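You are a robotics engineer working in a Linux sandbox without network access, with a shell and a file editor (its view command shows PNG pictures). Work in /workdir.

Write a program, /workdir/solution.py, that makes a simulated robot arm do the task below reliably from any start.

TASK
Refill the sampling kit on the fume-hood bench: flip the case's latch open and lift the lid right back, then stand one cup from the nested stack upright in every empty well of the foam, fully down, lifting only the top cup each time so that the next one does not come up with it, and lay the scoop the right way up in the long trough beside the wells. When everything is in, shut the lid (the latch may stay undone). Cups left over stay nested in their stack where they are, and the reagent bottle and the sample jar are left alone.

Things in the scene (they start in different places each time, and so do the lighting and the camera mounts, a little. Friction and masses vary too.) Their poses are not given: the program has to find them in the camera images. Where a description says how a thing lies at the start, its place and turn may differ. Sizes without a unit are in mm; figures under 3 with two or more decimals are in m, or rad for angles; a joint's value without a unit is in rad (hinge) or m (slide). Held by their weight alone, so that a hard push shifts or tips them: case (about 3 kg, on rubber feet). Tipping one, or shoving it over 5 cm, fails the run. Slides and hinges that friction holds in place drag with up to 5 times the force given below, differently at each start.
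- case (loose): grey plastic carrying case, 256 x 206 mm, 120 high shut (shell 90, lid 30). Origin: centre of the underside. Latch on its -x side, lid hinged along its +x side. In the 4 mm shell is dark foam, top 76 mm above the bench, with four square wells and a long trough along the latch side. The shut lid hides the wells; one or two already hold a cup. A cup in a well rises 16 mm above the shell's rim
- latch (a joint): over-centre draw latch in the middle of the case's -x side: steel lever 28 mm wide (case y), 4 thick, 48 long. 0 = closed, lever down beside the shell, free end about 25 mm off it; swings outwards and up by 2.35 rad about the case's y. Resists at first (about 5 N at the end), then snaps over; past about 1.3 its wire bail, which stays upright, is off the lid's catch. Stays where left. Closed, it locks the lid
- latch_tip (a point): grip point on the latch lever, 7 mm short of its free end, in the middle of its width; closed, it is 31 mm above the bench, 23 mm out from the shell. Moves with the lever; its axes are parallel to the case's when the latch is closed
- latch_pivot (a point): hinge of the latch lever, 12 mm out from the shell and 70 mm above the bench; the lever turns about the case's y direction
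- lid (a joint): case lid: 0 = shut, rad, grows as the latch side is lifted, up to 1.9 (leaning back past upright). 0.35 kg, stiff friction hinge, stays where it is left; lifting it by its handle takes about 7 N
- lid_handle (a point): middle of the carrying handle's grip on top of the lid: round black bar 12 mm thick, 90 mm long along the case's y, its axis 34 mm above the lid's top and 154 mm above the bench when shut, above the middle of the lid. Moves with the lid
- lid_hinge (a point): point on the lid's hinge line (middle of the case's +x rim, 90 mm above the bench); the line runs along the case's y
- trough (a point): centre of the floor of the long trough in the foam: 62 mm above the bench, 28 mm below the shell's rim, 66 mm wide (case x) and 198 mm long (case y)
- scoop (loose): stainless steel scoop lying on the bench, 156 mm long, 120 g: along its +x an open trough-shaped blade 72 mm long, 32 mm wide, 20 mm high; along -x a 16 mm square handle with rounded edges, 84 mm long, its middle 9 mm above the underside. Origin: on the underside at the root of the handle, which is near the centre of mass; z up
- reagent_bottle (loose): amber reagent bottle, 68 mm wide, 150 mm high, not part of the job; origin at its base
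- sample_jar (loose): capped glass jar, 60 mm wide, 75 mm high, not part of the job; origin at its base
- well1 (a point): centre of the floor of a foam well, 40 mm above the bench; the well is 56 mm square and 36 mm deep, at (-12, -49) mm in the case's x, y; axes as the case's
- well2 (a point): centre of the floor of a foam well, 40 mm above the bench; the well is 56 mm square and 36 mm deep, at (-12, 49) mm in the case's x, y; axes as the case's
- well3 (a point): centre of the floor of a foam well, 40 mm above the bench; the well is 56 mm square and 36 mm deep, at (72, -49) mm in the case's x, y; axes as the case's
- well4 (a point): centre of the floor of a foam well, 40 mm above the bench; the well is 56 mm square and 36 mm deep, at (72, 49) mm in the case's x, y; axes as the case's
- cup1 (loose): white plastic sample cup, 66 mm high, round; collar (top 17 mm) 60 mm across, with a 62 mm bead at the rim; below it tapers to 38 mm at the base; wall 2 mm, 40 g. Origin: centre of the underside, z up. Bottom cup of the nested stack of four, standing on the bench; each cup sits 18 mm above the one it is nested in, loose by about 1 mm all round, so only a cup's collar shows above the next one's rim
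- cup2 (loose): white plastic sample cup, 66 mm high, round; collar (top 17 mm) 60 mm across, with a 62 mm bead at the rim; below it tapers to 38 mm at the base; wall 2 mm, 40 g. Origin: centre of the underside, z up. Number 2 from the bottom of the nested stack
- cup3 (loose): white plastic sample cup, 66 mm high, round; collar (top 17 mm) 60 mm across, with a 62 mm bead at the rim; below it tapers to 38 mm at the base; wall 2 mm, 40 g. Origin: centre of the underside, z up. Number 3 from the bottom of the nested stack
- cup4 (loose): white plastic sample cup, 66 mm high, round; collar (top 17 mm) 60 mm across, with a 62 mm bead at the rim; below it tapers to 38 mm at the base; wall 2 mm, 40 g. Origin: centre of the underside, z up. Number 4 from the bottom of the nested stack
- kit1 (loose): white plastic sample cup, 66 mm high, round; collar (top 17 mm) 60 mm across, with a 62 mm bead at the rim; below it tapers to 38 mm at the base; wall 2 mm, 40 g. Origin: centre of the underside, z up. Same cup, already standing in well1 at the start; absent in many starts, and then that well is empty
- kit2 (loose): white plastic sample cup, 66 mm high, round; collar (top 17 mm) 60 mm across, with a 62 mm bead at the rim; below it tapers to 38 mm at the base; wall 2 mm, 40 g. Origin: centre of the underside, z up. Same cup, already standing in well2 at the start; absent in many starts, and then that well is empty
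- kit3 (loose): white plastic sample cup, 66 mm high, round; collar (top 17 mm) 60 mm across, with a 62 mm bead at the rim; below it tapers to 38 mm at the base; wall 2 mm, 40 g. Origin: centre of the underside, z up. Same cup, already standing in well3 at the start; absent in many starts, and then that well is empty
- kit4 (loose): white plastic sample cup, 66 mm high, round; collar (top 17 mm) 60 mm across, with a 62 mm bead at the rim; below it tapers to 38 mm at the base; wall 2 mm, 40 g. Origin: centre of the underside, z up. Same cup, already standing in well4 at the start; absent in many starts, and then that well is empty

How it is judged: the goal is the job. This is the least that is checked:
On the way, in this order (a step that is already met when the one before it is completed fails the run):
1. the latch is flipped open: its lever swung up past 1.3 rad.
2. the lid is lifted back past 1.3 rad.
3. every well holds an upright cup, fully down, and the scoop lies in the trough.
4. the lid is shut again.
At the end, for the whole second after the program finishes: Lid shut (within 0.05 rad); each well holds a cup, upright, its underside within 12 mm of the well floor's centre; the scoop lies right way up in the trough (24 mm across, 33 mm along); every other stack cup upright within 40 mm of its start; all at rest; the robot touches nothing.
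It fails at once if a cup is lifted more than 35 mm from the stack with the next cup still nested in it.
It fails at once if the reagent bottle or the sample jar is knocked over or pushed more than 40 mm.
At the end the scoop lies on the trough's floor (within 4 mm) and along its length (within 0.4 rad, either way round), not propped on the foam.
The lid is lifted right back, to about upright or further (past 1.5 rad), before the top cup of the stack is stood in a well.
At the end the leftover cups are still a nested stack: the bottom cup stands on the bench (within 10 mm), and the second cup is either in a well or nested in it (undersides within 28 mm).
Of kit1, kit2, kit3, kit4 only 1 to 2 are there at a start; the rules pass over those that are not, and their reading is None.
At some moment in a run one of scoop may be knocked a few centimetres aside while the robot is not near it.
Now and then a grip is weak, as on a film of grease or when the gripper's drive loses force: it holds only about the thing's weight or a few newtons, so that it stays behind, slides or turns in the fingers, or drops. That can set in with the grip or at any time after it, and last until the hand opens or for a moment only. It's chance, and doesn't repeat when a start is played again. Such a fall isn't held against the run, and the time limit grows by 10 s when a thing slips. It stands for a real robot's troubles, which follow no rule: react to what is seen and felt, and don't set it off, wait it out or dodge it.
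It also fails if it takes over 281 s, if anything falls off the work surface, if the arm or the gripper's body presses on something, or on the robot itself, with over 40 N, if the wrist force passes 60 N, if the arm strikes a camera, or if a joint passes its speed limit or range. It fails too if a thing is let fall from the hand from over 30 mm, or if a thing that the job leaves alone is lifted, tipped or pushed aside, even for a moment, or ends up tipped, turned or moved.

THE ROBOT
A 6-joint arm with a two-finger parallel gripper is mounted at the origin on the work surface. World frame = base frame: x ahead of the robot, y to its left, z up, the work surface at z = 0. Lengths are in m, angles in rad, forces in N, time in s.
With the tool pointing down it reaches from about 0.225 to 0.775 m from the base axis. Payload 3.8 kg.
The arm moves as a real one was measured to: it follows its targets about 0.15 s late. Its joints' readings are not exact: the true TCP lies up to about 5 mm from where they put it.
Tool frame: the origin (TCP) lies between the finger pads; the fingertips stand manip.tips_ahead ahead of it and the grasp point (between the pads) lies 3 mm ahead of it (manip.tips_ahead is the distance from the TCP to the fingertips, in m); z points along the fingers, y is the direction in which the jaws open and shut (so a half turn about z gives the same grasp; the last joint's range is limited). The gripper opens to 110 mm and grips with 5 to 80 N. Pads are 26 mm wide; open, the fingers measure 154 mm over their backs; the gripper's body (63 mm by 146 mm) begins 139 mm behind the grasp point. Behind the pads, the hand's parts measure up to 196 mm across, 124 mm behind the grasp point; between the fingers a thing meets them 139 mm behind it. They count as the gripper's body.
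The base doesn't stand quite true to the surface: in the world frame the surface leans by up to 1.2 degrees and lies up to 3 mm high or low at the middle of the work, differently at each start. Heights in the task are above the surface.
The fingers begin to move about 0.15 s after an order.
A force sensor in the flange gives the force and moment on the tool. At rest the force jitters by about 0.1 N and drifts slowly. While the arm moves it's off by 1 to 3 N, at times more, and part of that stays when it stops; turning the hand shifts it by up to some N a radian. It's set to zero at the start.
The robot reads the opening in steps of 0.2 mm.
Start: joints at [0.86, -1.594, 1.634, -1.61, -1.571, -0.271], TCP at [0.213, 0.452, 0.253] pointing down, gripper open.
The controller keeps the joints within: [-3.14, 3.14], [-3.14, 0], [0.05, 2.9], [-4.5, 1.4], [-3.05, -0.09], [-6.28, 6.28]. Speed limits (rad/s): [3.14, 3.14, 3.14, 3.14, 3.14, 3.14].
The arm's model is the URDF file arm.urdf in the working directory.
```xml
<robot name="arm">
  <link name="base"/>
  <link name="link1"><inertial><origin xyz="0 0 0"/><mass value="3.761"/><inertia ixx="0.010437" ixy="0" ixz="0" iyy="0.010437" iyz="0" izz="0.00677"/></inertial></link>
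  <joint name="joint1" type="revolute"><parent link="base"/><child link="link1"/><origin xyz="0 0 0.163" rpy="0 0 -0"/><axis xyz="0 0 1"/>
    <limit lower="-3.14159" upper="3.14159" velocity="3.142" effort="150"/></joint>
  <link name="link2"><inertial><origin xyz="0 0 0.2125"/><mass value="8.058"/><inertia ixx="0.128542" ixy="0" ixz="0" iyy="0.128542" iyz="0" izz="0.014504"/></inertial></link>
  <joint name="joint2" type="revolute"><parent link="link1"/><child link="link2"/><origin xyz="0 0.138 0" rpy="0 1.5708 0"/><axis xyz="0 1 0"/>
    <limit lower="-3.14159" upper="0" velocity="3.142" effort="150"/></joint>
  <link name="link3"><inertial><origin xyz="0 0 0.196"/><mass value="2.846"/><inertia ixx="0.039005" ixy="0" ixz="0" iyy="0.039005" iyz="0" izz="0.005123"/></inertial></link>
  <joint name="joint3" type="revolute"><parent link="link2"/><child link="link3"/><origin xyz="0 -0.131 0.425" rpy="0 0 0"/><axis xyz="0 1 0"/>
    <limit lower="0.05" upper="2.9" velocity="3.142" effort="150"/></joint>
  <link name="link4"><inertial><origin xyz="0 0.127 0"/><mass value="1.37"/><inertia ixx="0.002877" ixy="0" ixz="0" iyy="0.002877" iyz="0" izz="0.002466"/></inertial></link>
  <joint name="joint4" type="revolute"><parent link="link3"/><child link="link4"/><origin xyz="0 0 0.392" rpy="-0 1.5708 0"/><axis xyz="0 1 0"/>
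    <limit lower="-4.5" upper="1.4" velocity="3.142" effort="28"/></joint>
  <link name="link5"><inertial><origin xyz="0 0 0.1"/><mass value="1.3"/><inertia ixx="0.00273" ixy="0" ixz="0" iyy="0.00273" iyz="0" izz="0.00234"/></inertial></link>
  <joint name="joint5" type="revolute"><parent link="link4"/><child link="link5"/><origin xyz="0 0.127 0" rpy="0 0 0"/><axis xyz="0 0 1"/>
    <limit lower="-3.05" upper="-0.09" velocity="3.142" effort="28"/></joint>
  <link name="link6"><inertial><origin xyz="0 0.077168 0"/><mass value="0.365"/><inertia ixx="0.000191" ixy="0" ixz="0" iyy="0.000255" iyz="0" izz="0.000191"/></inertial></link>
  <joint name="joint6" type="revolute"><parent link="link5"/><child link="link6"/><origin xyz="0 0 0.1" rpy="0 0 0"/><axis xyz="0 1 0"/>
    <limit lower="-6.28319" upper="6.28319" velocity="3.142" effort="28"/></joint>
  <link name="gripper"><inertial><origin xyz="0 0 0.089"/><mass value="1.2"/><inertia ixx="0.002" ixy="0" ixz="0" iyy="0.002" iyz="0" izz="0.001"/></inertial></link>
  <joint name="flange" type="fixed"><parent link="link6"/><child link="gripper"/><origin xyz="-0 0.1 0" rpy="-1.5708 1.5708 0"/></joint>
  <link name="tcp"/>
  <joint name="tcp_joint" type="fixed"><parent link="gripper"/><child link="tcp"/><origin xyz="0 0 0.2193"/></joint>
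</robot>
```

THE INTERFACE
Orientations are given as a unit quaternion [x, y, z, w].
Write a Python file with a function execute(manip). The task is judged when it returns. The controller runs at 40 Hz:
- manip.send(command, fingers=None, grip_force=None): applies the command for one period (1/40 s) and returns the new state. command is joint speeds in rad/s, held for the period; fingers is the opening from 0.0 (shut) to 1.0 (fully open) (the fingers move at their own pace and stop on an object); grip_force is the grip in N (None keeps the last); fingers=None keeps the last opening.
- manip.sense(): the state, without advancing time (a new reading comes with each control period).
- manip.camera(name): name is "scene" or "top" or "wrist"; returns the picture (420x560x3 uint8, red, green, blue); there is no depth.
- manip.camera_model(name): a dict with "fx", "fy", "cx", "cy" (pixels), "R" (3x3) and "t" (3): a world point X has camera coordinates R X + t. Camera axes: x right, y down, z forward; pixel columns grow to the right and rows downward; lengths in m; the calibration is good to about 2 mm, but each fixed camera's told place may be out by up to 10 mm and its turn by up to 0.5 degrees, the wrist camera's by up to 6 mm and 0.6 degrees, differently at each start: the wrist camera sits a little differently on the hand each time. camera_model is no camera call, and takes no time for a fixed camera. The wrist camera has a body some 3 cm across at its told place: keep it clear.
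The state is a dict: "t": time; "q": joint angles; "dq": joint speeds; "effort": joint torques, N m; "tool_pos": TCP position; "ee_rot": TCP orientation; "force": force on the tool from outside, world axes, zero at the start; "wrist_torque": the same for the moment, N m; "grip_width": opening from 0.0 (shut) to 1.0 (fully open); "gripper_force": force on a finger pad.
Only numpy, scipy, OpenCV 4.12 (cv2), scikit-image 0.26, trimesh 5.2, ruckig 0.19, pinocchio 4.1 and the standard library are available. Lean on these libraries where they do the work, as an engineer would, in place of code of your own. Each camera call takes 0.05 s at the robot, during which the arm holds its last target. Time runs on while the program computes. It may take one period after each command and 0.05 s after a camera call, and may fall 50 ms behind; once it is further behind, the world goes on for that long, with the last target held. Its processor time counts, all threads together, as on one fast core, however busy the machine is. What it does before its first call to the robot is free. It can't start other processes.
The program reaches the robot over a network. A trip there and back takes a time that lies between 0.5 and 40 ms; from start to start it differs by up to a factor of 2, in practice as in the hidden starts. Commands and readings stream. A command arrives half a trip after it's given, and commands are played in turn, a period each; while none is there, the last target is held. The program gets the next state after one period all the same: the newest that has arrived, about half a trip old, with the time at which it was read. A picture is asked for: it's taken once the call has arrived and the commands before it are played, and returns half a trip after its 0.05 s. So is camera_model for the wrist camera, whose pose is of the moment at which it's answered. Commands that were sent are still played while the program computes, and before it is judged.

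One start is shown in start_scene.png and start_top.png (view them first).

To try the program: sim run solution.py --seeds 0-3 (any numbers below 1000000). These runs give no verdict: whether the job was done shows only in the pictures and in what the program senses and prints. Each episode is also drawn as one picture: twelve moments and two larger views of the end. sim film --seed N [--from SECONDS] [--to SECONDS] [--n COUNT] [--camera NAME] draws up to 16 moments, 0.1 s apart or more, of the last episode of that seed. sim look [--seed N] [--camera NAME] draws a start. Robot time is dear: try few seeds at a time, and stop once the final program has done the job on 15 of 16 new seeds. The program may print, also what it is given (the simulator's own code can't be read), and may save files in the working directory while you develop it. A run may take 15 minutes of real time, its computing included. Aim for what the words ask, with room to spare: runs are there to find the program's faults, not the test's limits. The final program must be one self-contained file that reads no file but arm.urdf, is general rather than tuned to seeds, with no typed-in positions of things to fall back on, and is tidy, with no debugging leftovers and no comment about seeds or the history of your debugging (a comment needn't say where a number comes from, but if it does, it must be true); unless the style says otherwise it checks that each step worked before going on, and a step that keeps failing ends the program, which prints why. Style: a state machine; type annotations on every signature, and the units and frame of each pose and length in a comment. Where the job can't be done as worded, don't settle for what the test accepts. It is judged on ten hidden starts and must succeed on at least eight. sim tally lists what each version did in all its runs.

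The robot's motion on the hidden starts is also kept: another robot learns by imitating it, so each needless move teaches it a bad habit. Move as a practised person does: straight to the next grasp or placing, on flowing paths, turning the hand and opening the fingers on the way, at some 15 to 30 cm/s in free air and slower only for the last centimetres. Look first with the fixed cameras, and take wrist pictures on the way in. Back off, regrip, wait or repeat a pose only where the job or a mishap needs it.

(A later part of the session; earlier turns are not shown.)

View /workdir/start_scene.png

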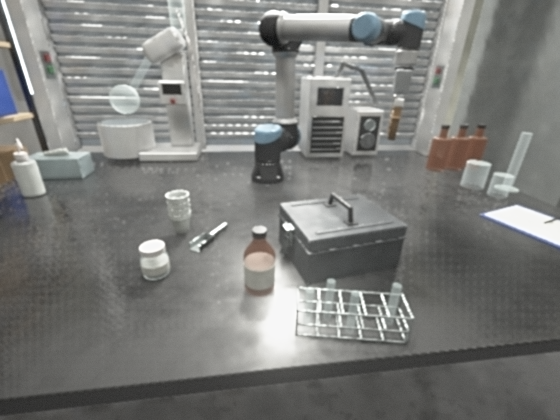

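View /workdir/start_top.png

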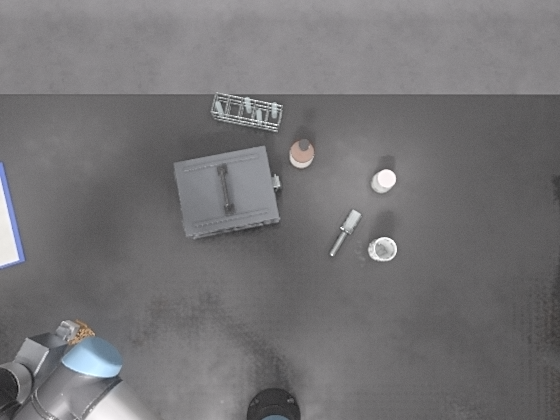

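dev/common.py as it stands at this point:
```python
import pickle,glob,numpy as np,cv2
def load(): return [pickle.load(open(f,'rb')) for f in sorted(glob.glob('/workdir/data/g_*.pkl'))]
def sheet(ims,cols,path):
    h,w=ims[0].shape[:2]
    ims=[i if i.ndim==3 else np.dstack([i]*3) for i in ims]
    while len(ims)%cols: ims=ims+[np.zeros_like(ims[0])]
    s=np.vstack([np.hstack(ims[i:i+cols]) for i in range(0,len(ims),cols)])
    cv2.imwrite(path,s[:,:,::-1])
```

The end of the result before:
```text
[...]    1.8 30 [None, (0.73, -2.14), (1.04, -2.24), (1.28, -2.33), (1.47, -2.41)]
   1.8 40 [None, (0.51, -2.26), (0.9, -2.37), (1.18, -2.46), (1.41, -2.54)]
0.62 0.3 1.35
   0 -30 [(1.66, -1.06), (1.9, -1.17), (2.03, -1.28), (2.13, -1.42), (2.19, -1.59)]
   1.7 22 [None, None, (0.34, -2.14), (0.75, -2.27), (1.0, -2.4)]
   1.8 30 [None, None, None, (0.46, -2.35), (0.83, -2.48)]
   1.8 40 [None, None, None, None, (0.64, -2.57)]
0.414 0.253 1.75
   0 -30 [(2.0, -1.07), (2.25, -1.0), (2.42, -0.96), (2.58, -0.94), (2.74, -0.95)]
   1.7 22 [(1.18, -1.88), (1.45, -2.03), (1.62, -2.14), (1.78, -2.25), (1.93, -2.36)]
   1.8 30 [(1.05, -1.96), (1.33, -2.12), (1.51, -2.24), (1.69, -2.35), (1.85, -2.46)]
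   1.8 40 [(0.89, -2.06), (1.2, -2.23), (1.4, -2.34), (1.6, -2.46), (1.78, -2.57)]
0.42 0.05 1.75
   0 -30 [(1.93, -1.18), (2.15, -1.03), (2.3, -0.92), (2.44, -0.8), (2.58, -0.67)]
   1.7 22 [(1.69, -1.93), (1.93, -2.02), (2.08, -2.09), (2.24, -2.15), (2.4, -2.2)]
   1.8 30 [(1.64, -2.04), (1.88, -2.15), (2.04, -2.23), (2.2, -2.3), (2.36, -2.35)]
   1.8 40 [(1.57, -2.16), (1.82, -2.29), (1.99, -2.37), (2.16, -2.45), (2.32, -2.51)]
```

```bash
cd /workdir/dev; cat > t2.py <<'E'
from common import *
from scipy.spatial.transform import Rotation as Ro
D=load()
d=D[0]; s=d['s']; R=Ro.from_quat(s['ee_rot']).as_matrix(); m=d['wrist_m']; Rc=np.array(m['R']); t=np.array(m['t'])
def pr(P):
    X=(np.array(P)@R.T+s['tool_pos'])@Rc.T+t; return X[:,:2]/X[:,2:]*m['fx']+[m['cx'],m['cy']]
o=[]
for i in (0,1,4):
  im=D[i]['wrist']; f=im.astype(np.float32); ch=np.clip((f[...,0]-f[...,2])/(f[...,0]+f[...,2]+10)*500,0,255).astype(np.uint8)
  for a in (im,np.dstack([ch]*3)):
    k=3; a=cv2.resize(a,None,fx=k,fy=k,interpolation=cv2.INTER_CUBIC)
    for sg in(1,-1):
        P=pr([[-.013,sg*.055,-.06],[-.013,sg*.055,.022],[.013,sg*.055,.022],[.013,sg*.055,-.06]])
        cv2.polylines(a,[np.int32(P*k+1)],False,(0,255,0),1)
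    o.append(a[600:])
sheet(o[:2]+o[4:5],1,'../pics/a.png')
E
python3 t2.py
```

View /workdir/pics/a.png

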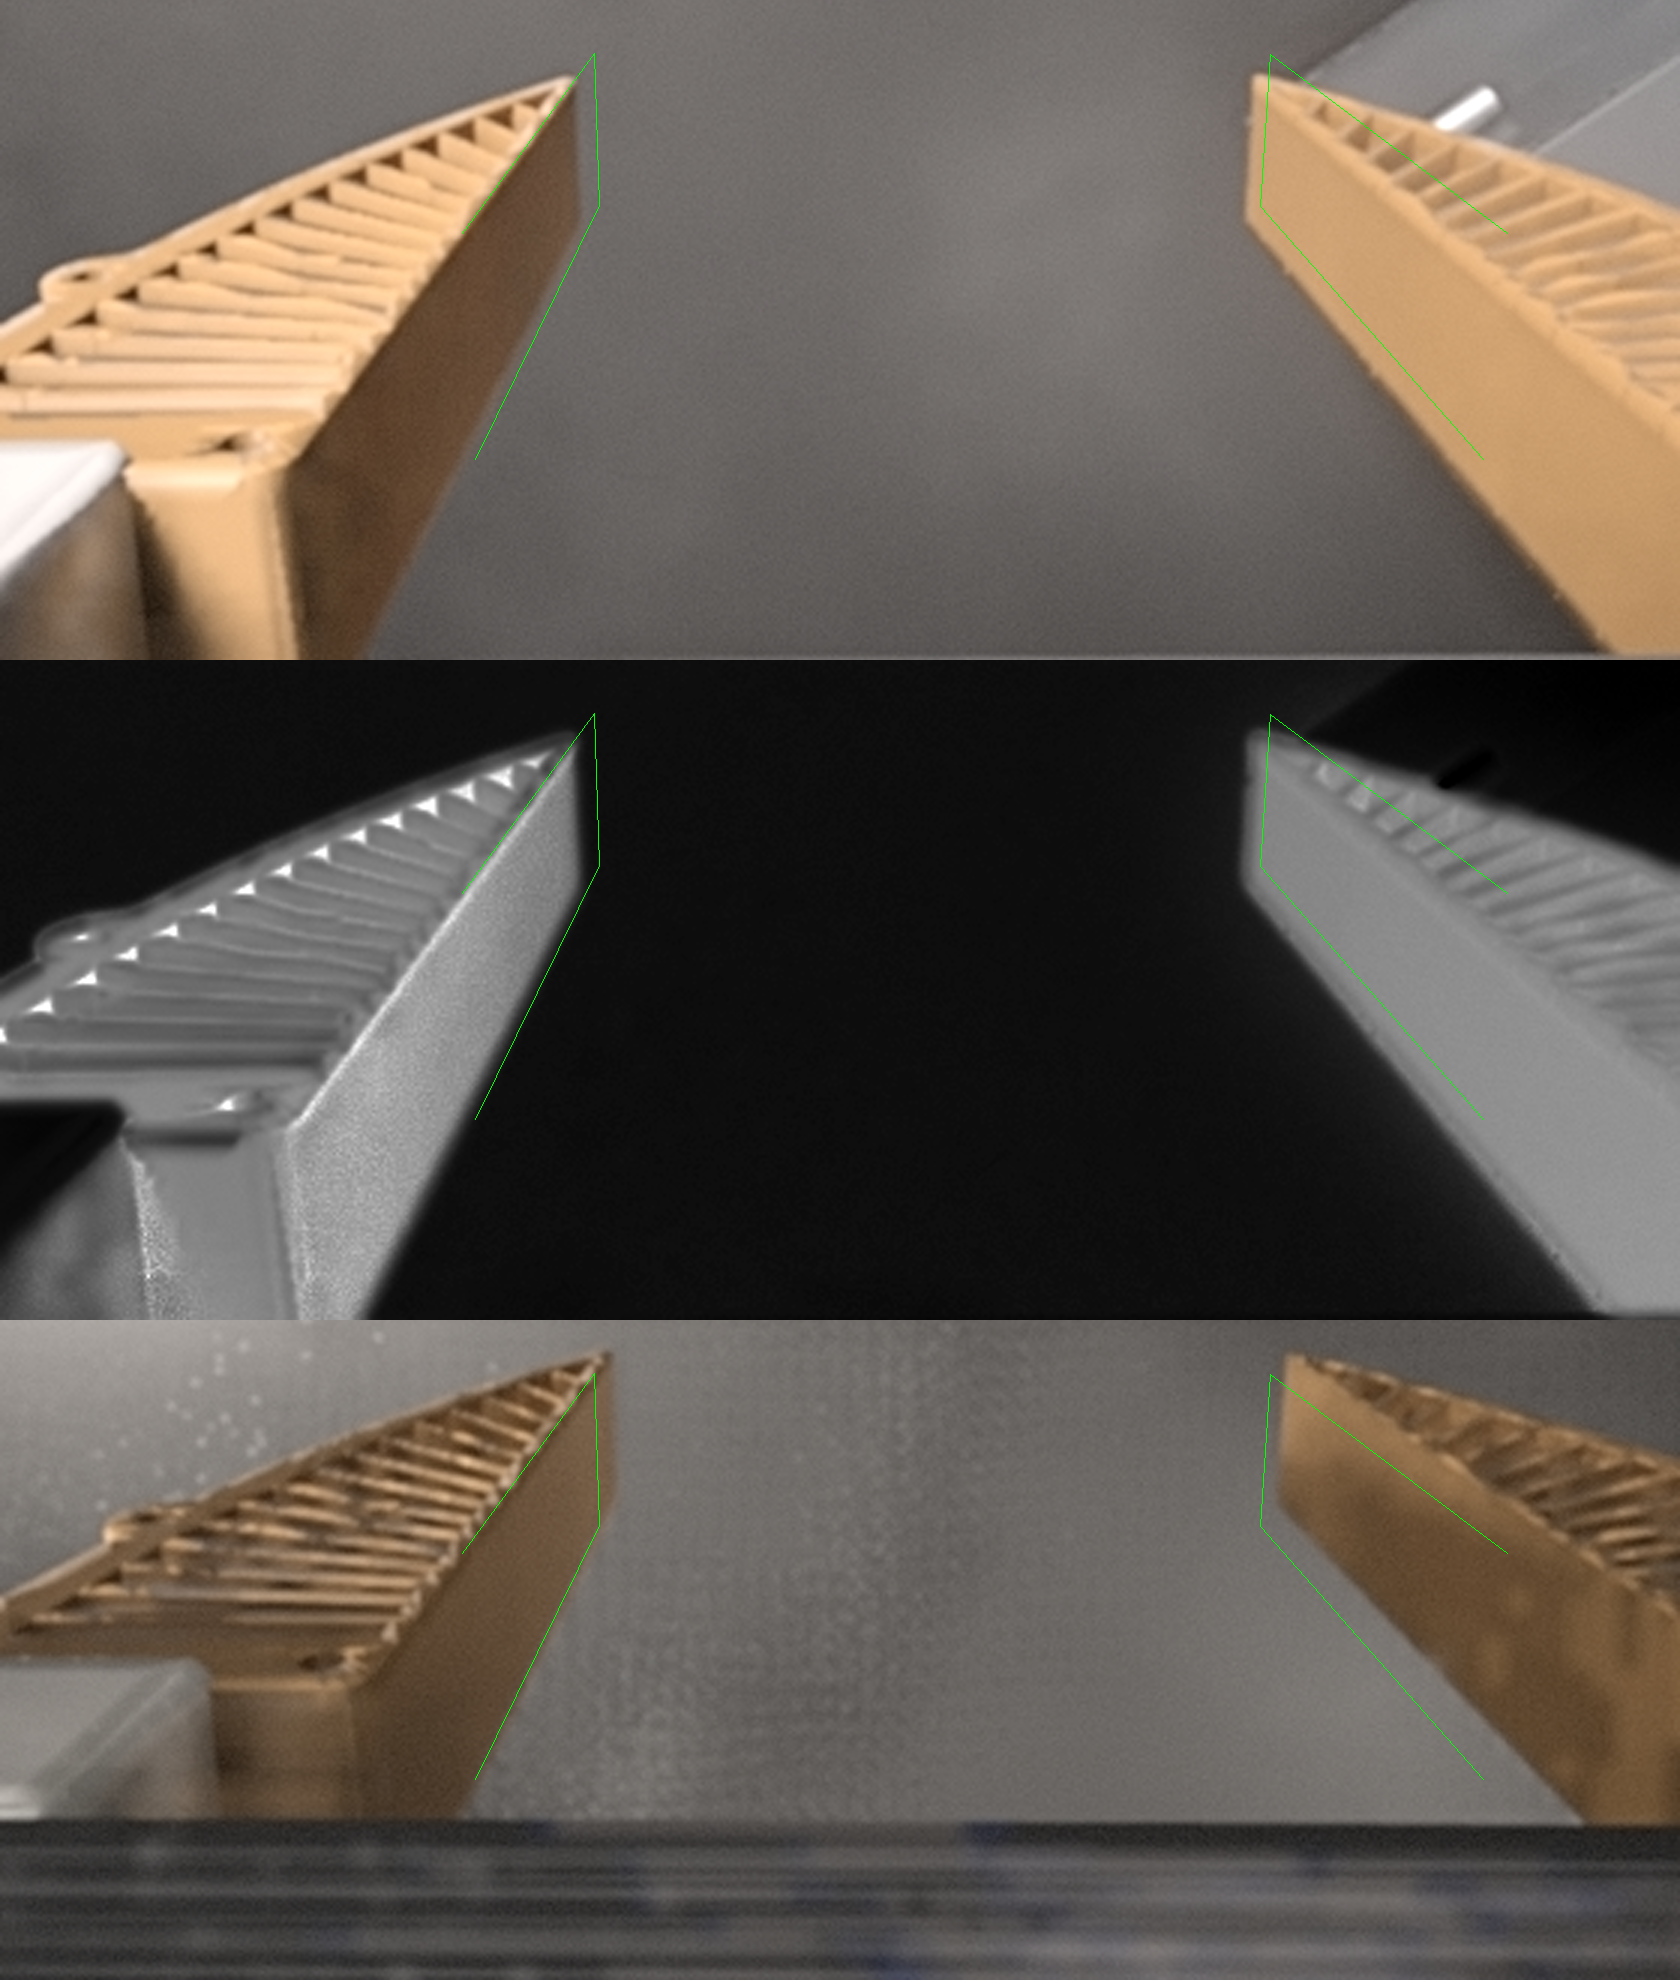

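```bash
cd /workdir/dev; cat > t3.py <<'E'
from common import *
from scipy.spatial.transform import Rotation as Ro
from scipy.optimize import least_squares
D=load()
d=D[0]; s=d['s']; R=Ro.from_quat(s['ee_rot']).as_matrix(); m=d['wrist_m']; Rc=np.array(m['R']); t=np.array(m['t'])
Rt=Rc@R; ct=R.T@(-Rc.T@t-s['tool_pos'])
def pr(P,e):
    X=(np.array(P)-ct-e[:3])@Ro.from_rotvec(e[3:]).as_matrix()@Rt.T; return X[...,:2]/X[...,2:]*m['fx']+[m['cx'],m['cy']]
def segs(g):
    w,t0,sl,gap,w2=g; S=[]
    for sg in(1,-1):
        S+=[([-w,sg*(.055+gap+t0+sl*.004),.018],[-w2,sg*(.055+gap+t0+sl*.05),-.028]),([-w*.8,sg*(.055+gap),.022],[w*.8,sg*(.055+gap),.022]),([w,sg*(.055+gap),.019],[w2,sg*(.055+gap),-.045])]
    return np.array(S)
g=np.array([.0125,.002,.35,0,.0125])
def edges(d,e,g,r):
    f=cv2.GaussianBlur(d['wrist'].astype(np.float32),(0,0),.8); ch=f[...,0]-f[...,2]; out=[]
    for i,(a,b) in enumerate(pr(segs(g),e)):
        p=a+np.linspace(0,1,20)[:,None]*(b-a); n=(b-a)[::-1]*[1,-1]/np.linalg.norm(b-a)*(1 if i<3 else -1)
        k=np.arange(-r,r+.1,.25); q=(p[:,None]+k[None,:,None]*n).astype(np.float32)
        pf=cv2.remap(ch,q[...,0],q[...,1],cv2.INTER_CUBIC); gr=pf[:,:-4]-pf[:,4:]
        j=gr.argmax(1); ok=(gr.max(1)>4)&(q[:,:,0].max(1)<559)&(q[:,:,1].max(1)<380)
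        out.append((p+k[j+2][:,None]*n)[ok])
    return out
def res(e,g,E):
    r=[]
    for (a,b),p in zip(pr(segs(g),e),E):
        n=(b-a)[::-1]*[1,-1]/np.linalg.norm(b-a); r.append((p-a)@n/.7)
    return np.concatenate(r+[e/np.array([.003]*3+[.005]*3)])
es=np.zeros((len(D),6))
for r in (22,8,4,3):
    Es=[edges(d,e,g,r) for d,e in zip(D,es)]
    if r>10:
        es=np.array([least_squares(res,e,args=(g,E),loss='soft_l1',x_scale=.001).x for e,E in zip(es,Es)]); continue
    f=lambda x:np.concatenate([res(x[5+6*i:11+6*i],x[:5],E) for i,E in enumerate(Es)])
    o=least_squares(f,np.r_[g,es.ravel()],loss='soft_l1',x_scale=.001,max_nfev=15); g=o.x[:5]; es=o.x[5:].reshape(-1,6)
    print(r,g.round(5),np.sqrt(np.mean(o.fun**2))*.7)
np.set_printoptions(suppress=True,linewidth=150)
print(np.c_[es[:,:3]*1e3,np.degrees(es[:,3:])].round(2)); print(es.mean(0)*1e3,es.std(0)*1e3)
print([len(x) for x in Es[0]])
E
time python3 t3.py
```

```text
8 [ 0.01756 -0.03267  0.49024  0.00085  0.01733] 0.5785279470869156
4 [ 0.01486 -0.02306  0.61669  0.00066  0.01473] 0.39239793550812735
3 [ 0.01587 -0.02355  0.5141   0.00073  0.01567] 0.3841358452685716
[[-0.98 -2.57 -0.67  0.22  0.05  0.46]
 [-2.09  4.1   0.39  0.44 -0.01  0.33]
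 [ 1.89  2.01  1.11  0.22 -0.1   0.12]
 [-2.87  1.86 -2.55 -0.27  0.01 -0.17]
 [ 5.89  2.94 -3.76 -0.04  0.06 -0.13]
 [ 3.29  1.24 -5.73  0.07 -0.03  0.39]
 [-0.04 -1.24 -0.24 -0.32 -0.07 -0.11]
 [ 0.8   3.43  3.16  0.2  -0.12  0.41]
 [ 1.54 -0.91 -0.02 -0.12 -0.23  0.44]
 [ 0.54  3.7   0.52 -0.11  0.39  0.01]
 [-1.92 -1.83 -4.26  0.28  0.04  0.21]
 [-3.19  2.14 -3.76 -0.46  0.02 -0.03]
 [ 3.18  1.48  1.84  0.25 -0.03 -0.04]
 [ 0.3   4.01  1.82 -0.25  0.4  -0.09]
 [-1.    3.54 -0.37  0.28 -0.    0.05]
 [-1.5   0.69  1.26  0.02 -0.15 -0.05]
 [ 2.55 -3.5   2.55  0.29 -0.18  0.11]
 [ 3.69  0.07  3.03 -0.22  0.2  -0.08]
 [-2.15  2.    2.13 -0.1  -0.07 -0.03]
 [-1.03 -1.2  -1.05  0.02  0.45 -0.37]
 [ 2.06  2.11  0.47  0.19 -0.26  0.11]
 [ 2.89  0.86  0.49 -0.32  0.12  0.02]
 [-0.49  1.76 -3.19 -0.05 -0.    0.36]
 [-0.44  1.56  3.22 -0.21 -0.12 -0.1 ]]
[ 0.45495309  1.1772738  -0.15029053  0.00746822  0.27511717  1.32665181] [2.3011131  2.07513893 2.48401652 4.15316712 3.16797263 3.80466588]
[3, 19, 20, 1, 19, 20]

real	0m38.603s
user	0m51.034s
sys	0m0.853s
```

```bash
cd /workdir/dev; python3 - <<'E'
s=open('t3.py').read()
s=s.replace("([-w,sg*(.055+gap+t0+sl*.004),.018],[-w2,sg*(.055+gap+t0+sl*.05),-.028])","([-w2,sg*(.055+gap+t0+sl*.05),-.028],[-w,sg*(.055+gap+t0+sl*.004),.018])")
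s=s.replace("o=least_squares(f,np.r_[g,es.ravel()],","sp=np.zeros((len(f(np.r_[g,es.ravel()])),5+es.size),bool); sp[:,:5]=1; k=0\n    for i,E in enumerate(Es): n=sum(map(len,E))+6; sp[k:k+n,5+6*i:11+6*i]=1; k+=n\n    o=least_squares(f,np.r_[g,es.ravel()],jac_sparsity=sp,").replace("max_nfev=15","max_nfev=60")
open('t3.py','w').write(s)
E
time python3 t3.py
```

```text
8 [0.0128  0.00317 0.48187 0.00054 0.01275] 0.41422966565624225
4 [0.01283 0.00385 0.46117 0.00054 0.01269] 0.41063025898150507
3 [0.01279 0.00413 0.45887 0.00054 0.01266] 0.41187355704173556
[[-3.21 -1.16  0.12  0.46 -0.13  0.06]
 [-4.71  4.46  1.17  0.53 -0.02  0.28]
 [-0.88  1.75  1.97  0.19 -0.11  0.17]
 [-6.03  1.19 -1.65 -0.38  0.06 -0.04]
 [ 3.64  2.55 -3.01 -0.12 -0.14 -0.12]
 [ 0.2   1.59 -4.83  0.16 -0.04  0.39]
 [-2.56 -1.06  0.52 -0.27 -0.13 -0.15]
 [-1.67  3.98  3.82  0.29 -0.12  0.22]
 [-0.9  -0.82  0.59 -0.09 -0.33  0.43]
 [-2.11  3.41  1.15 -0.15  0.34  0.06]
 [-4.38 -2.   -3.6   0.26 -0.07  0.26]
 [-5.95  1.92 -2.93 -0.46 -0.02  0.06]
 [ 0.63  1.75  2.55  0.32 -0.08 -0.1 ]
 [-2.39  3.36  2.46 -0.33  0.32  0.09]
 [-4.26  3.5   0.66  0.29  0.17  0.03]
 [-4.17  1.12  2.15  0.1  -0.17 -0.18]
 [ 0.43 -3.4   3.15  0.29 -0.46 -0.  ]
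 [ 1.72  0.56  3.45 -0.15  0.05 -0.29]
 [-5.34  2.61  3.09 -0.03  0.15 -0.29]
 [-3.78 -1.84 -0.24 -0.07  0.39 -0.21]
 [-0.63  1.23  1.15  0.06 -0.3   0.35]
 [ 0.41 -0.2   0.98 -0.5   0.02  0.24]
 [-3.36  1.72 -2.41 -0.06  0.08  0.33]
 [-2.77  0.49  3.59 -0.42 -0.23  0.06]]
[-2.17043963  1.11260131  0.57954081 -0.05544546 -0.56877368  1.18552783] [2.47034147 2.00682619 2.41982556 5.07686845 3.55707402 3.64144247]
[20, 20, 20, 20, 20, 20]

real	0m20.129s
user	0m19.919s
sys	0m0.878s
```

```bash
cd /workdir; mkdir -p parts; cat > parts/0_head.py <<'E'
"""Refill the sampling kit: unlatch and open the case, fill the wells, stow the scoop, shut the lid.

Units are m, rad, N and s throughout. Frames:
  world  the robot's base frame, as the joint readings give it
  tool   origin at the TCP, z along the fingers, y along the jaws; the wrist camera is on its -x side
  case   origin at the centre of the underside, latch at -x, hinge at +x, z up
  scoop  origin under the root of the handle, blade along +x, z up
A Frame is a 4x4 homogeneous matrix; it is in the world frame unless its comment says otherwise.
"""
from __future__ import annotations

from collections import deque
from dataclasses import dataclass, field
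from enum import Enum, auto
from typing import Any, Callable, Sequence

import cv2
import numpy as np
import pinocchio as pin
from scipy.spatial.transform import Rotation

Array = np.ndarray
Frame = np.ndarray

cv2.setNumThreads(1)

# The robot (m, tool frame).
PERIOD = 1 / 40
FULL_OPENING = 0.110
TIPS_AHEAD = 0.022
MAX_JOINT_SPEED = 2.4  # rad/s
JOINT_LOW = np.array([-3.14, -3.14, 0.05, -4.5, -3.05, -6.28])  # rad
JOINT_HIGH = np.array([3.14, 0.0, 2.9, 1.4, -0.09, 6.28])  # rad

# The case (m, case frame).
CASE_HALF = np.array([0.128, 0.103])
SHELL_TOP, LID_TOP, FOAM_TOP = 0.090, 0.120, 0.076
HINGE = np.array([0.128, 0.0, 0.090])
HANDLE = np.array([0.0, 0.0, 0.154])
LATCH_PIVOT = np.array([-0.140, 0.0, 0.070])
LATCH_TIP = np.array([-0.151, 0.0, 0.031])
WELLS = np.array([[0.072, -0.049, 0.040], [0.072, 0.049, 0.040], [-0.012, -0.049, 0.040], [-0.012, 0.049, 0.040]])
WELL_HALF = 0.028
TROUGH = np.array([-0.085, 0.0, 0.062])
TROUGH_HALF = np.array([0.033, 0.099])

# The loose things (m).
CUP_HEIGHT, CUP_RADIUS, CUP_PITCH, STACK_CUPS = 0.066, 0.031, 0.018, 4
SCOOP_HANDLE, SCOOP_BLADE = 0.084, 0.072
BOTTLE_RADIUS, BOTTLE_HEIGHT = 0.034, 0.150
JAR_RADIUS, JAR_HEIGHT = 0.030, 0.075

# Speeds of the TCP (m/s) and of the hand's turning (rad/s).
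FAST, BRISK, SLOW, CREEP = 0.28, 0.15, 0.08, 0.04
TURN_RATE = 1.4

UP = np.array([0.0, 0.0, 1.0])


class JobFailed(Exception):
    """A step cannot be done; the message says why."""


# ---------------------------------------------------------------- geometry

def shift(x: float = 0.0, y: float = 0.0, z: float = 0.0) -> Frame:
    """A pure translation (m)."""
    frame = np.eye(4)
    frame[:3, 3] = x, y, z
    return frame


def turn(x: float = 0.0, y: float = 0.0, z: float = 0.0) -> Frame:
    """A pure rotation, given as a rotation vector (rad)."""
    frame = np.eye(4)
    frame[:3, :3] = pin.exp3(np.array([x, y, z], float))
    return frame


def apply(frame: Frame, points: Array) -> Array:
    """Points (..., 3) given in `frame`, expressed in that frame's parent (m)."""
    return np.asarray(points) @ frame[:3, :3].T + frame[:3, 3]


def heading(frame: Frame) -> float:
    """Direction of the frame's x axis about the world's z (rad)."""
    return float(np.arctan2(frame[1, 0], frame[0, 0]))


def wrap(angle: float) -> float:
    """The same angle within +-pi (rad)."""
    return (angle + np.pi) % (2 * np.pi) - np.pi


def raised(frame: Frame, height: float) -> Frame:
    """The frame moved straight up or down to this world height (m)."""
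    return shift(z=height - frame[2, 3]) @ frame


def lid_frame(angle: float) -> Frame:
    """Carries points of the shut lid to where they are at this lid angle (rad); case frame."""
    return shift(*HINGE) @ turn(y=angle) @ shift(*-HINGE)


DOWN = turn(x=np.pi)  # the tool pointing down, its x axis along the parent's x


def to_vector(frame: Frame, near_yaw: float) -> Array:
    """A tool frame as [x, y, z (m), lean x, lean y, yaw (rad)], world; the yaw is the one nearest near_yaw."""
    back = -frame[:3, 2]
    lean = np.array([-back[1], back[0], 0.0])
    lean *= np.arctan2(np.linalg.norm(lean), back[2]) / max(np.linalg.norm(lean), 1e-9)
    yaw = heading(turn(*-lean) @ frame)
    return np.r_[frame[:3, 3], lean[:2], near_yaw + wrap(yaw - near_yaw)]


def to_frame(vector: Array) -> Frame:
    """The inverse of to_vector."""
    return shift(*vector[:3]) @ turn(*vector[3:5]) @ turn(z=vector[5]) @ DOWN


E
cat > parts/1_arm.py <<'E'
# ---------------------------------------------------------------- the arm

@dataclass
class Waypoint:
    """A place on the hand's path, and how to get there."""
    frame: Frame  # tool frame, world
    speed: float = FAST  # m/s on the way to it
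    blend: float = 0.0  # m before and after it over which the corner is rounded
    opening: float | None = None  # m between the fingers, ordered on setting out for it


@dataclass
class Knot:
    """A point of the densely sampled path."""
    vector: Array  # as from to_vector
    speed: float  # m/s
    opening: float | None  # m


class Arm:
    """Streams smooth Cartesian motion: a lead point runs along the path and the target is its moving average."""

    WINDOWS = (9, 6)  # periods, of the two moving averages

    def __init__(self, manip: Any) -> None:
        self.manip = manip
        self.model = pin.buildModelFromUrdf("arm.urdf")
        self.data = self.model.createData()
        self.tcp = self.model.getFrameId("tcp")
        self.kernel = np.convolve(*[np.ones(n) / n for n in self.WINDOWS])
        self.state = manip.sense()
        self.target = np.array(self.state["q"])  # rad, the joint targets that the controller holds
        self.lead = to_vector(self.forward(self.target), self.target[0] - self.target[5] - np.pi)
        self.trail = deque([self.lead] * len(self.kernel), maxlen=len(self.kernel))
        self.path: deque[Knot] = deque()
        self.opening = FULL_OPENING  # m, as ordered
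        self.grip_force = 20.0  # N
        self.forces = deque([np.zeros(3)], maxlen=4)  # N, world

    def forward(self, q: Array) -> Frame:
        """Tool frame (world) at joint angles q (rad)."""
        pin.framesForwardKinematics(self.model, self.data, q)
        return self.data.oMf[self.tcp].homogeneous.copy()

    def inverse(self, frame: Frame, q: Array, rounds: int = 30) -> Array | None:
        """Joint angles (rad) near q for a tool frame (world); None if it is out of reach or range."""
        for _ in range(rounds):
            now = self.forward(q)
            error = np.r_[frame[:3, 3] - now[:3, 3], pin.log3(frame[:3, :3] @ now[:3, :3].T)]
            if np.linalg.norm(error) < 2e-5:
                return q if np.all((q > JOINT_LOW + 0.05) & (q < JOINT_HIGH - 0.05)) else None
            jac = pin.computeFrameJacobian(self.model, self.data, q, self.tcp, pin.LOCAL_WORLD_ALIGNED)
            change = jac.T @ np.linalg.solve(jac @ jac.T + 1e-5 * np.eye(6), error)
            q = q + change * min(1.0, 0.4 / np.abs(change).max())
        return None

    @property
    def frame(self) -> Frame:
        """The tool frame as last read (world)."""
        return self.forward(np.array(self.state["q"]))

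    @property
    def width(self) -> float:
        """The gap between the fingers as last read (m)."""
        return self.state["grip_width"] * FULL_OPENING

    @property
    def force(self) -> Array:
        """The force on the tool over the last 0.1 s (N, world)."""
        return np.mean(self.forces, axis=0)

    def plan(self, waypoints: Sequence[Waypoint]) -> None:
        """Replace the rest of the path; the motion under way flows into the new one."""
        vectors = [self.lead]
        for waypoint in waypoints:
            vectors.append(to_vector(waypoint.frame, vectors[-1][5]))
        self.path.clear()
        for i, waypoint in enumerate(waypoints):
            corner = vectors[i + 1]
            if waypoint.blend == 0 or i + 1 == len(waypoints):
                self.path.append(Knot(corner, waypoint.speed, waypoint.opening))
                continue
            ends = []
            for other in (vectors[i], vectors[i + 2]):
                length = max(np.linalg.norm((other - corner)[:3]), 1e-6)
                ends.append(corner + (other - corner) * min(0.5, waypoint.blend / length))
            for s in np.linspace(0, 1, 9):
                vector = (1 - s) ** 2 * ends[0] + 2 * s * (1 - s) * corner + s ** 2 * ends[1]
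                speed = (1 - s) * waypoint.speed + s * waypoints[i + 1].speed
                self.path.append(Knot(vector, speed, waypoint.opening))

    def advance_lead(self) -> None:
        """Move the lead point one period along the path."""
        time_left = PERIOD
        while self.path and time_left > 0:
            knot = self.path[0]
            if knot.opening is not None:
                self.opening = knot.opening
            gap = knot.vector - self.lead
            needed = max(np.linalg.norm(gap[:3]) / knot.speed, np.linalg.norm(gap[3:]) / TURN_RATE)
            if needed > time_left:
                self.lead = self.lead + gap * time_left / needed
            else:
                self.lead = self.path.popleft().vector
            time_left -= needed

    def step(self) -> None:
        """Run one control period."""
        self.advance_lead()
        self.trail.append(self.lead)
        q = self.inverse(to_frame(self.kernel @ np.array(self.trail)), self.target)
        if q is None:
            raise JobFailed("the path leaves the arm's reach")
        speeds = (q - self.target) / PERIOD
        speeds *= min(1.0, MAX_JOINT_SPEED / max(np.abs(speeds).max(), 1e-9))
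        self.target = self.target + speeds * PERIOD
        self.state = self.manip.send(speeds, self.opening / FULL_OPENING, self.grip_force)
        self.forces.append(np.array(self.state["force"]))

    def distance_to(self, frame: Frame) -> float:
        """How far the TCP is from a tool frame's origin (m)."""
        return float(np.linalg.norm(self.frame[:3, 3] - frame[:3, 3]))

    def run(self, until: Callable[[], bool] | None = None, within: float = 0.001) -> bool:
        """Follow the path until `until` holds (True) or the TCP is `within` m of the path's end (False)."""
        settling = 0
        while settling < 32:
            if until is not None and until():
                return True
            if not self.path:
                if self.distance_to(to_frame(self.lead)) < within:
                    break
                settling += 1
            self.step()
        return False

    def wait(self, seconds: float) -> None:
        """Carry on for a time."""
        for _ in range(round(seconds / PERIOD)):
            self.step()

    def halt(self) -> None:
        """Drop the path and stop at the present target."""
        self.path.clear()
        self.lead = self.kernel @ np.array(self.trail)
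        self.trail.extend([self.lead] * len(self.kernel))

    def move_fingers(self, opening: float, force: float) -> float:
        """Order an opening (m) with a grip force (N); returns the gap (m) once the fingers are there or stall."""
        self.opening, self.grip_force = opening, force
        self.wait(0.2)
        widths = deque(maxlen=4)
        for _ in range(80):
            self.step()
            widths.append(self.width)
            if abs(self.width - opening) < 0.002 or (len(widths) == 4 and np.ptp(widths) < 0.0005):
                break
        return self.width


E
cat > parts/2_cam.py <<'E'
# ---------------------------------------------------------------- pictures

@dataclass
class View:
    """A picture and the camera that took it."""
    image: Array  # RGB
    intrinsics: Array  # 3x3, pixels
    camera: Frame  # camera frame (x right, y down, z forward), world

    def project(self, points: Array) -> Array:
        """Pixels (..., 2) of world points (..., 3; m)."""
        rays = (points - self.camera[:3, 3]) @ self.camera[:3, :3] @ self.intrinsics.T
        return rays[..., :2] / np.maximum(rays[..., 2:], 1e-3)

    def log_grey(self, blur: float = 0.8) -> Array:
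        """Smoothed log brightness, in which a contrast does not depend on the lighting."""
        grey = cv2.cvtColor(self.image, cv2.COLOR_RGB2GRAY).astype(np.float32)
        return np.log(cv2.GaussianBlur(grey, (0, 0), blur) + 10)

    def redness(self) -> Array:
        """Red minus blue, high on the orange fingers and the amber bottle."""
        return cv2.GaussianBlur(self.image[..., 0].astype(np.float32) - self.image[..., 2], (0, 0), 0.8)

    def rectify(self, channel: Array, plane: Frame, pitch: float, half: int) -> Array:
        """Resample a channel on the x-y plane of a frame: `pitch` m a cell, `half` cells each way from its origin."""
        corner = np.linalg.inv(self.camera) @ plane @ shift(-half * pitch, -half * pitch)
        warp = self.intrinsics @ (corner[:3, [0, 1, 3]] * [pitch, pitch, 1])
        return cv2.warpPerspective(channel, warp, (2 * half + 1,) * 2, borderMode=cv2.BORDER_REPLICATE,
                                   flags=cv2.INTER_LINEAR | cv2.WARP_INVERSE_MAP)


def view_from_model(image: Array, model: dict[str, Any]) -> View:
    """A View with the camera where camera_model says it is."""
    world = np.eye(4)
    world[:3, :3], world[:3, 3] = model["R"], model["t"]
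    intrinsics = np.array([[model["fx"], 0, model["cx"]], [0, model["fy"], model["cy"]], [0, 0, 1]])
    return View(image, intrinsics, np.linalg.inv(world))


def sample(channel: Array, pixels: Array) -> Array:
    """A channel's values at pixels (n, m, 2); NaN outside the picture."""
    return cv2.remap(channel, pixels.astype(np.float32), None, cv2.INTER_LINEAR, borderValue=np.nan)


def at_offset(cells: Array, dx: int, dy: int) -> Array:
    """For each cell, the value dx columns and dy rows further on."""
    return np.roll(cells, (-dy, -dx), (0, 1))


def peak(score: Array, plane: Frame, pitch: float) -> tuple[float, Frame]:
    """The highest score of a rectified map, and the plane's frame moved to that cell."""
    _, value, _, cell = cv2.minMaxLoc(score)
    return value, plane @ shift(*(np.array(cell) - len(score) // 2) * pitch)


def annulus(inner: float, outer: float) -> Array:
    """A ring-shaped averaging kernel; radii in cells."""
    radius = np.hypot(*np.mgrid[-int(outer):int(outer) + 1, -int(outer):int(outer) + 1])
    ring = ((radius >= inner) & (radius <= outer)).astype(np.float32)
    return ring / ring.sum()


E
cat > parts/3_search.py <<'E'
# ---------------------------------------------------------------- searching the top picture

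WORK_CENTRE = np.array([0.45, 0.0])  # m, world: the searches cover the arm's reach about this point
WORK_HALF = 0.52  # m


def search_case(top: View) -> Frame:
    """The shut case (world), from its lid's outline, the dark handle and the latch standing out on one side."""
    pitch, grey = 0.004, top.log_grey()
    nx, ny = np.round(CASE_HALF / pitch).astype(int)
    found = []
    for yaw in np.arange(0, np.pi, 0.06):
        plane = shift(*WORK_CENTRE, LID_TOP) @ turn(z=yaw)
        cells = top.rectify(grey, plane, pitch, int(WORK_HALF / pitch))
        ends = np.abs(cv2.blur(np.clip(cv2.Sobel(cells, -1, 1, 0) / 4, -0.1, 0.1), (1, 2 * ny - 3)))
        sides = np.abs(cv2.blur(np.clip(cv2.Sobel(cells, -1, 0, 1) / 4, -0.1, 0.1), (2 * nx - 3, 1)))
        strip = cv2.blur(cells, (1, 21))
        bar = np.clip(np.minimum(at_offset(strip, 4, 0), at_offset(strip, -4, 0)) - strip, 0, 0.15)
        score = (at_offset(ends, nx, 0) + at_offset(ends, -nx, 0) + at_offset(sides, 0, ny)
                 + at_offset(sides, 0, -ny) + cv2.dilate(bar, np.ones((5, 5))))
        found.append(peak(score, plane, pitch))
    score, lid = max(found, key=lambda item: item[0])
    if score < 0.3:
        raise JobFailed("the case is not to be seen")
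    options = [lid @ shift(z=-LID_TOP) @ turn(z=yaw) for yaw in (0, np.pi)]

    def latch_texture(case: Frame) -> float:
        cells = top.rectify(grey, case @ shift(LATCH_PIVOT[0] - 0.004, 0, SHELL_TOP), 0.002, 16)
        return float(np.abs(np.diff(cells[:, 12:21], axis=0)).mean())

    return max(options, key=latch_texture)


def search_round(top: View, channel: Array, height: float, score_of: Callable[[Array], Array]) -> tuple[float, Array]:
    """Best score and place (m, world) of a round thing whose top is at this height (m); cells are 2.5 mm."""
    plane = shift(*WORK_CENTRE, height)
    score, frame = peak(score_of(top.rectify(channel, plane, 0.0025, int(WORK_HALF / 0.0025))), plane, 0.0025)
    return score, frame[:3, 3]


def ring_min(cells: Array, inner: float, outer: float) -> Array:
    """The lowest value on a ring about each cell; radii in cells."""
    return cv2.erode(cells, (annulus(inner, outer) > 0).astype(np.uint8))


def ring_mean(cells: Array, inner: float, outer: float) -> Array:
    """The mean value on a ring about each cell; radii in cells."""
    return cv2.filter2D(cells, -1, annulus(inner, outer))


def search_stack(top: View) -> Array:
    """Centre of the top cup's rim (m, world): a bright ring, darker within and much darker without."""
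    def score_of(cells: Array) -> Array:
        rim = ring_mean(cells, 10.5, 12)
        return np.minimum(3 * (rim - ring_mean(cells, 0, 7)), ring_min(cells, 10, 11) - ring_mean(cells, 15, 18))

    score, rim = search_round(top, top.log_grey(0.5), CUP_HEIGHT + (STACK_CUPS - 1) * CUP_PITCH, score_of)
    if score < 0.1:
        raise JobFailed("the stack of cups is not to be seen")
    return rim


def search_jar(top: View) -> Array:
    """Centre of the jar's cap (m, world): a solid bright disc."""
    return search_round(top, top.log_grey(0.5), JAR_HEIGHT,
                        lambda cells: ring_min(cells, 0, 8) - ring_mean(cells, 15, 18))[1]


def search_bottle(top: View) -> Array:
    """Centre of the bottle's shoulder (m, world): an amber disc that stands alone."""
    def score_of(cells: Array) -> Array:
        amber = np.clip(cells, 0, 25)
        return ring_mean(amber, 7, 13) - 2 * ring_mean(amber, 17, 21)

    return search_round(top, top.redness(), 0.7 * BOTTLE_HEIGHT, score_of)[1]


def search_scoop(view: View, centre: Array, half: float, height: float, yaws: Array) -> tuple[float, Frame]:
    """Score and frame (world) of a scoop lying at this height (m) within `half` m of centre (m, world x and y).

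    Each yaw (rad) is tried both ways round. The scoop is a narrow and a wide bright strip, end to end.
    """
    pitch, grey = 0.004, view.log_grey(view.intrinsics[0, 0] * 0.0015 / (view.camera[2, 3] - height))
    found = []
    for yaw in yaws:
        plane = shift(*centre[:2], height + 0.012) @ turn(z=yaw)
        cells = view.rectify(grey, plane, pitch, int((half + SCOOP_HANDLE) / pitch))
        strips = []
        for inside, outside in ((1, 3), (3, 5)):
            flanks = [np.clip(at_offset(cells, 0, side * inside) - at_offset(cells, 0, side * outside), -0.3, 0.3)
                      + np.clip(cells - at_offset(cells, 0, side * (outside + 1)), -0.3, 0.3) for side in (1, -1)]
            strips.append(cv2.blur(np.minimum(*flanks), (19, 1)))
        for way in (1, -1):
            handle, blade = at_offset(strips[0], -10 * way, 0), at_offset(strips[1], 9 * way, 0)
            beyond = np.maximum(at_offset(strips[0], -32 * way, 0), 0) + np.maximum(at_offset(strips[1], 29 * way, 0), 0)
            score, frame = peak(np.minimum(handle, blade) + (handle + blade - beyond) / 2, plane, pitch)
            found.append((score, frame @ shift(z=-0.012) @ turn(z=0 if way == 1 else np.pi)))
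    return max(found, key=lambda item: item[0])


E
cat > build.sh <<'E'
#!/bin/bash
cd /workdir; cat parts/*.py > solution.py
E
chmod +x build.sh; ./build.sh; cat > dev/t4.py <<'E'
from common import *
import sys,time; sys.path.insert(0,'/workdir')
from solution import *
o=[]
for d in load():
    v=view_from_model(d['top'],d['top_m']); T=[time.time()]
    c=search_case(v); T.append(time.time()); s=search_stack(v); j=search_jar(v); b=search_bottle(v); T.append(time.time())
    sc,f=search_scoop(v,WORK_CENTRE,.36,0,np.arange(0,np.pi,.1)); T.append(time.time())
    print(np.diff(T).round(2),round(sc,2),s.round(2),f[:2,3].round(2),b.round(2))
    im=cv2.resize(d['top'],None,fx=1,fy=1)
    L=lambda P,col:cv2.polylines(im,[np.int32(v.project(P).round())],False,col,1)
    L(apply(c,[[-.128,0,.12],[-.128,.103,.12],[.128,.103,.12],[.128,-.103,.12],[-.128,-.103,.12],[-.128,0,.12],[-.17,0,.12]]),(255,255,0))
    for p,col in((s,(255,0,0)),(j,(0,255,0)),(b,(0,0,255))): cv2.circle(im,np.int32(v.project(p).round()),11,col,1)
    L(apply(f,[[-.084,0,.012],[0,0,.012],[.072,.016,.012],[.072,-.016,.012],[0,0,.012]]),(255,0,255))
    o.append(im[90:330,120:450])
sheet(o,6,'../pics/a.png')
E
cd dev; python3 t4.py
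```

View /workdir/pics/a.png

```text
[0.25 0.14 0.14] 0.98 [ 0.58 -0.26  0.12] [ 0.56 -0.03] [ 0.73 -0.11  0.1 ]
[0.22 0.1  0.14] 1.19 [ 0.47 -0.36  0.12] [ 0.55 -0.07] [ 0.8 -0.1  0.1]
[0.22 0.12 0.13] 1.15 [ 0.41 -0.16  0.12] [ 0.63 -0.05] [0.26 0.52 0.1 ]
[0.25 0.12 0.14] 1.18 [ 0.46 -0.3   0.12] [ 0.61 -0.19] [0.27 0.52 0.1 ]
[0.25 0.13 0.16] 1.16 [ 0.38 -0.23  0.12] [ 0.63 -0.13] [0.26 0.52 0.1 ]
[0.26 0.14 0.16] 1.17 [ 0.5  -0.22  0.12] [ 0.43 -0.06] [0.25 0.52 0.1 ]
[0.25 0.14 0.16] 1.19 [ 0.39 -0.34  0.12] [ 0.53 -0.18] [ 0.76 -0.14  0.1 ]
[0.26 0.12 0.16] 1.16 [ 0.36 -0.24  0.12] [ 0.6  -0.15] [ 0.74 -0.1   0.1 ]
[0.27 0.13 0.17] 1.09 [ 0.46 -0.36  0.12] [ 0.69 -0.19] [ 0.74 -0.04  0.1 ]
[0.26 0.13 0.15] 1.18 [ 0.62 -0.22  0.12] [ 0.47 -0.04] [0.26 0.52 0.1 ]
[0.29 0.14 0.16] 1.11 [ 0.44 -0.3   0.12] [ 0.45 -0.13] [0.24 0.52 0.1 ]
[0.25 0.13 0.16] 1.18 [ 0.58 -0.36  0.12] [ 0.63 -0.2 ] [0.25 0.52 0.1 ]
[0.26 0.13 0.14] 1.17 [ 0.66 -0.16  0.12] [ 0.53 -0.11] [0.26 0.52 0.1 ]
[0.23 0.12 0.13] 1.17 [ 0.68 -0.18  0.12] [ 0.46 -0.02] [0.25 0.52 0.1 ]
[0.24 0.13 0.15] 1.16 [ 0.54 -0.33  0.12] [ 0.67 -0.24] [0.24 0.52 0.1 ]
[0.26 0.14 0.16] 1.18 [ 0.39 -0.41  0.12] [ 0.51 -0.07] [ 0.72 -0.05  0.1 ]
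[0.22 0.11 0.14] 1.09 [ 0.55 -0.3   0.12] [ 0.57 -0.2 ] [0.25 0.52 0.1 ]
[0.22 0.12 0.15] 1.18 [ 0.48 -0.24  0.12] [ 0.53 -0.06] [0.24 0.52 0.1 ]
[0.23 0.13 0.11] 1.17 [ 0.61 -0.28  0.12] [ 0.5  -0.02] [ 0.76 -0.12  0.1 ]
[0.21 0.12 0.13] 1.18 [ 0.57 -0.19  0.12] [ 0.59 -0.09] [0.26 0.52 0.1 ]
[0.23 0.12 0.13] 1.14 [ 0.55 -0.39  0.12] [ 0.56 -0.21] [ 0.73 -0.16  0.1 ]
[0.23 0.12 0.12] 1.05 [ 0.52 -0.29  0.12] [ 0.63 -0.09] [0.25 0.52 0.1 ]
[0.22 0.12 0.15] 1.18 [ 0.45 -0.29  0.12] [ 0.62 -0.14] [ 0.8 -0.1  0.1]
[0.24 0.13 0.15] 1.16 [ 0.55 -0.31  0.12] [ 0.45 -0.18] [ 0.73 -0.06  0.1 ]
```

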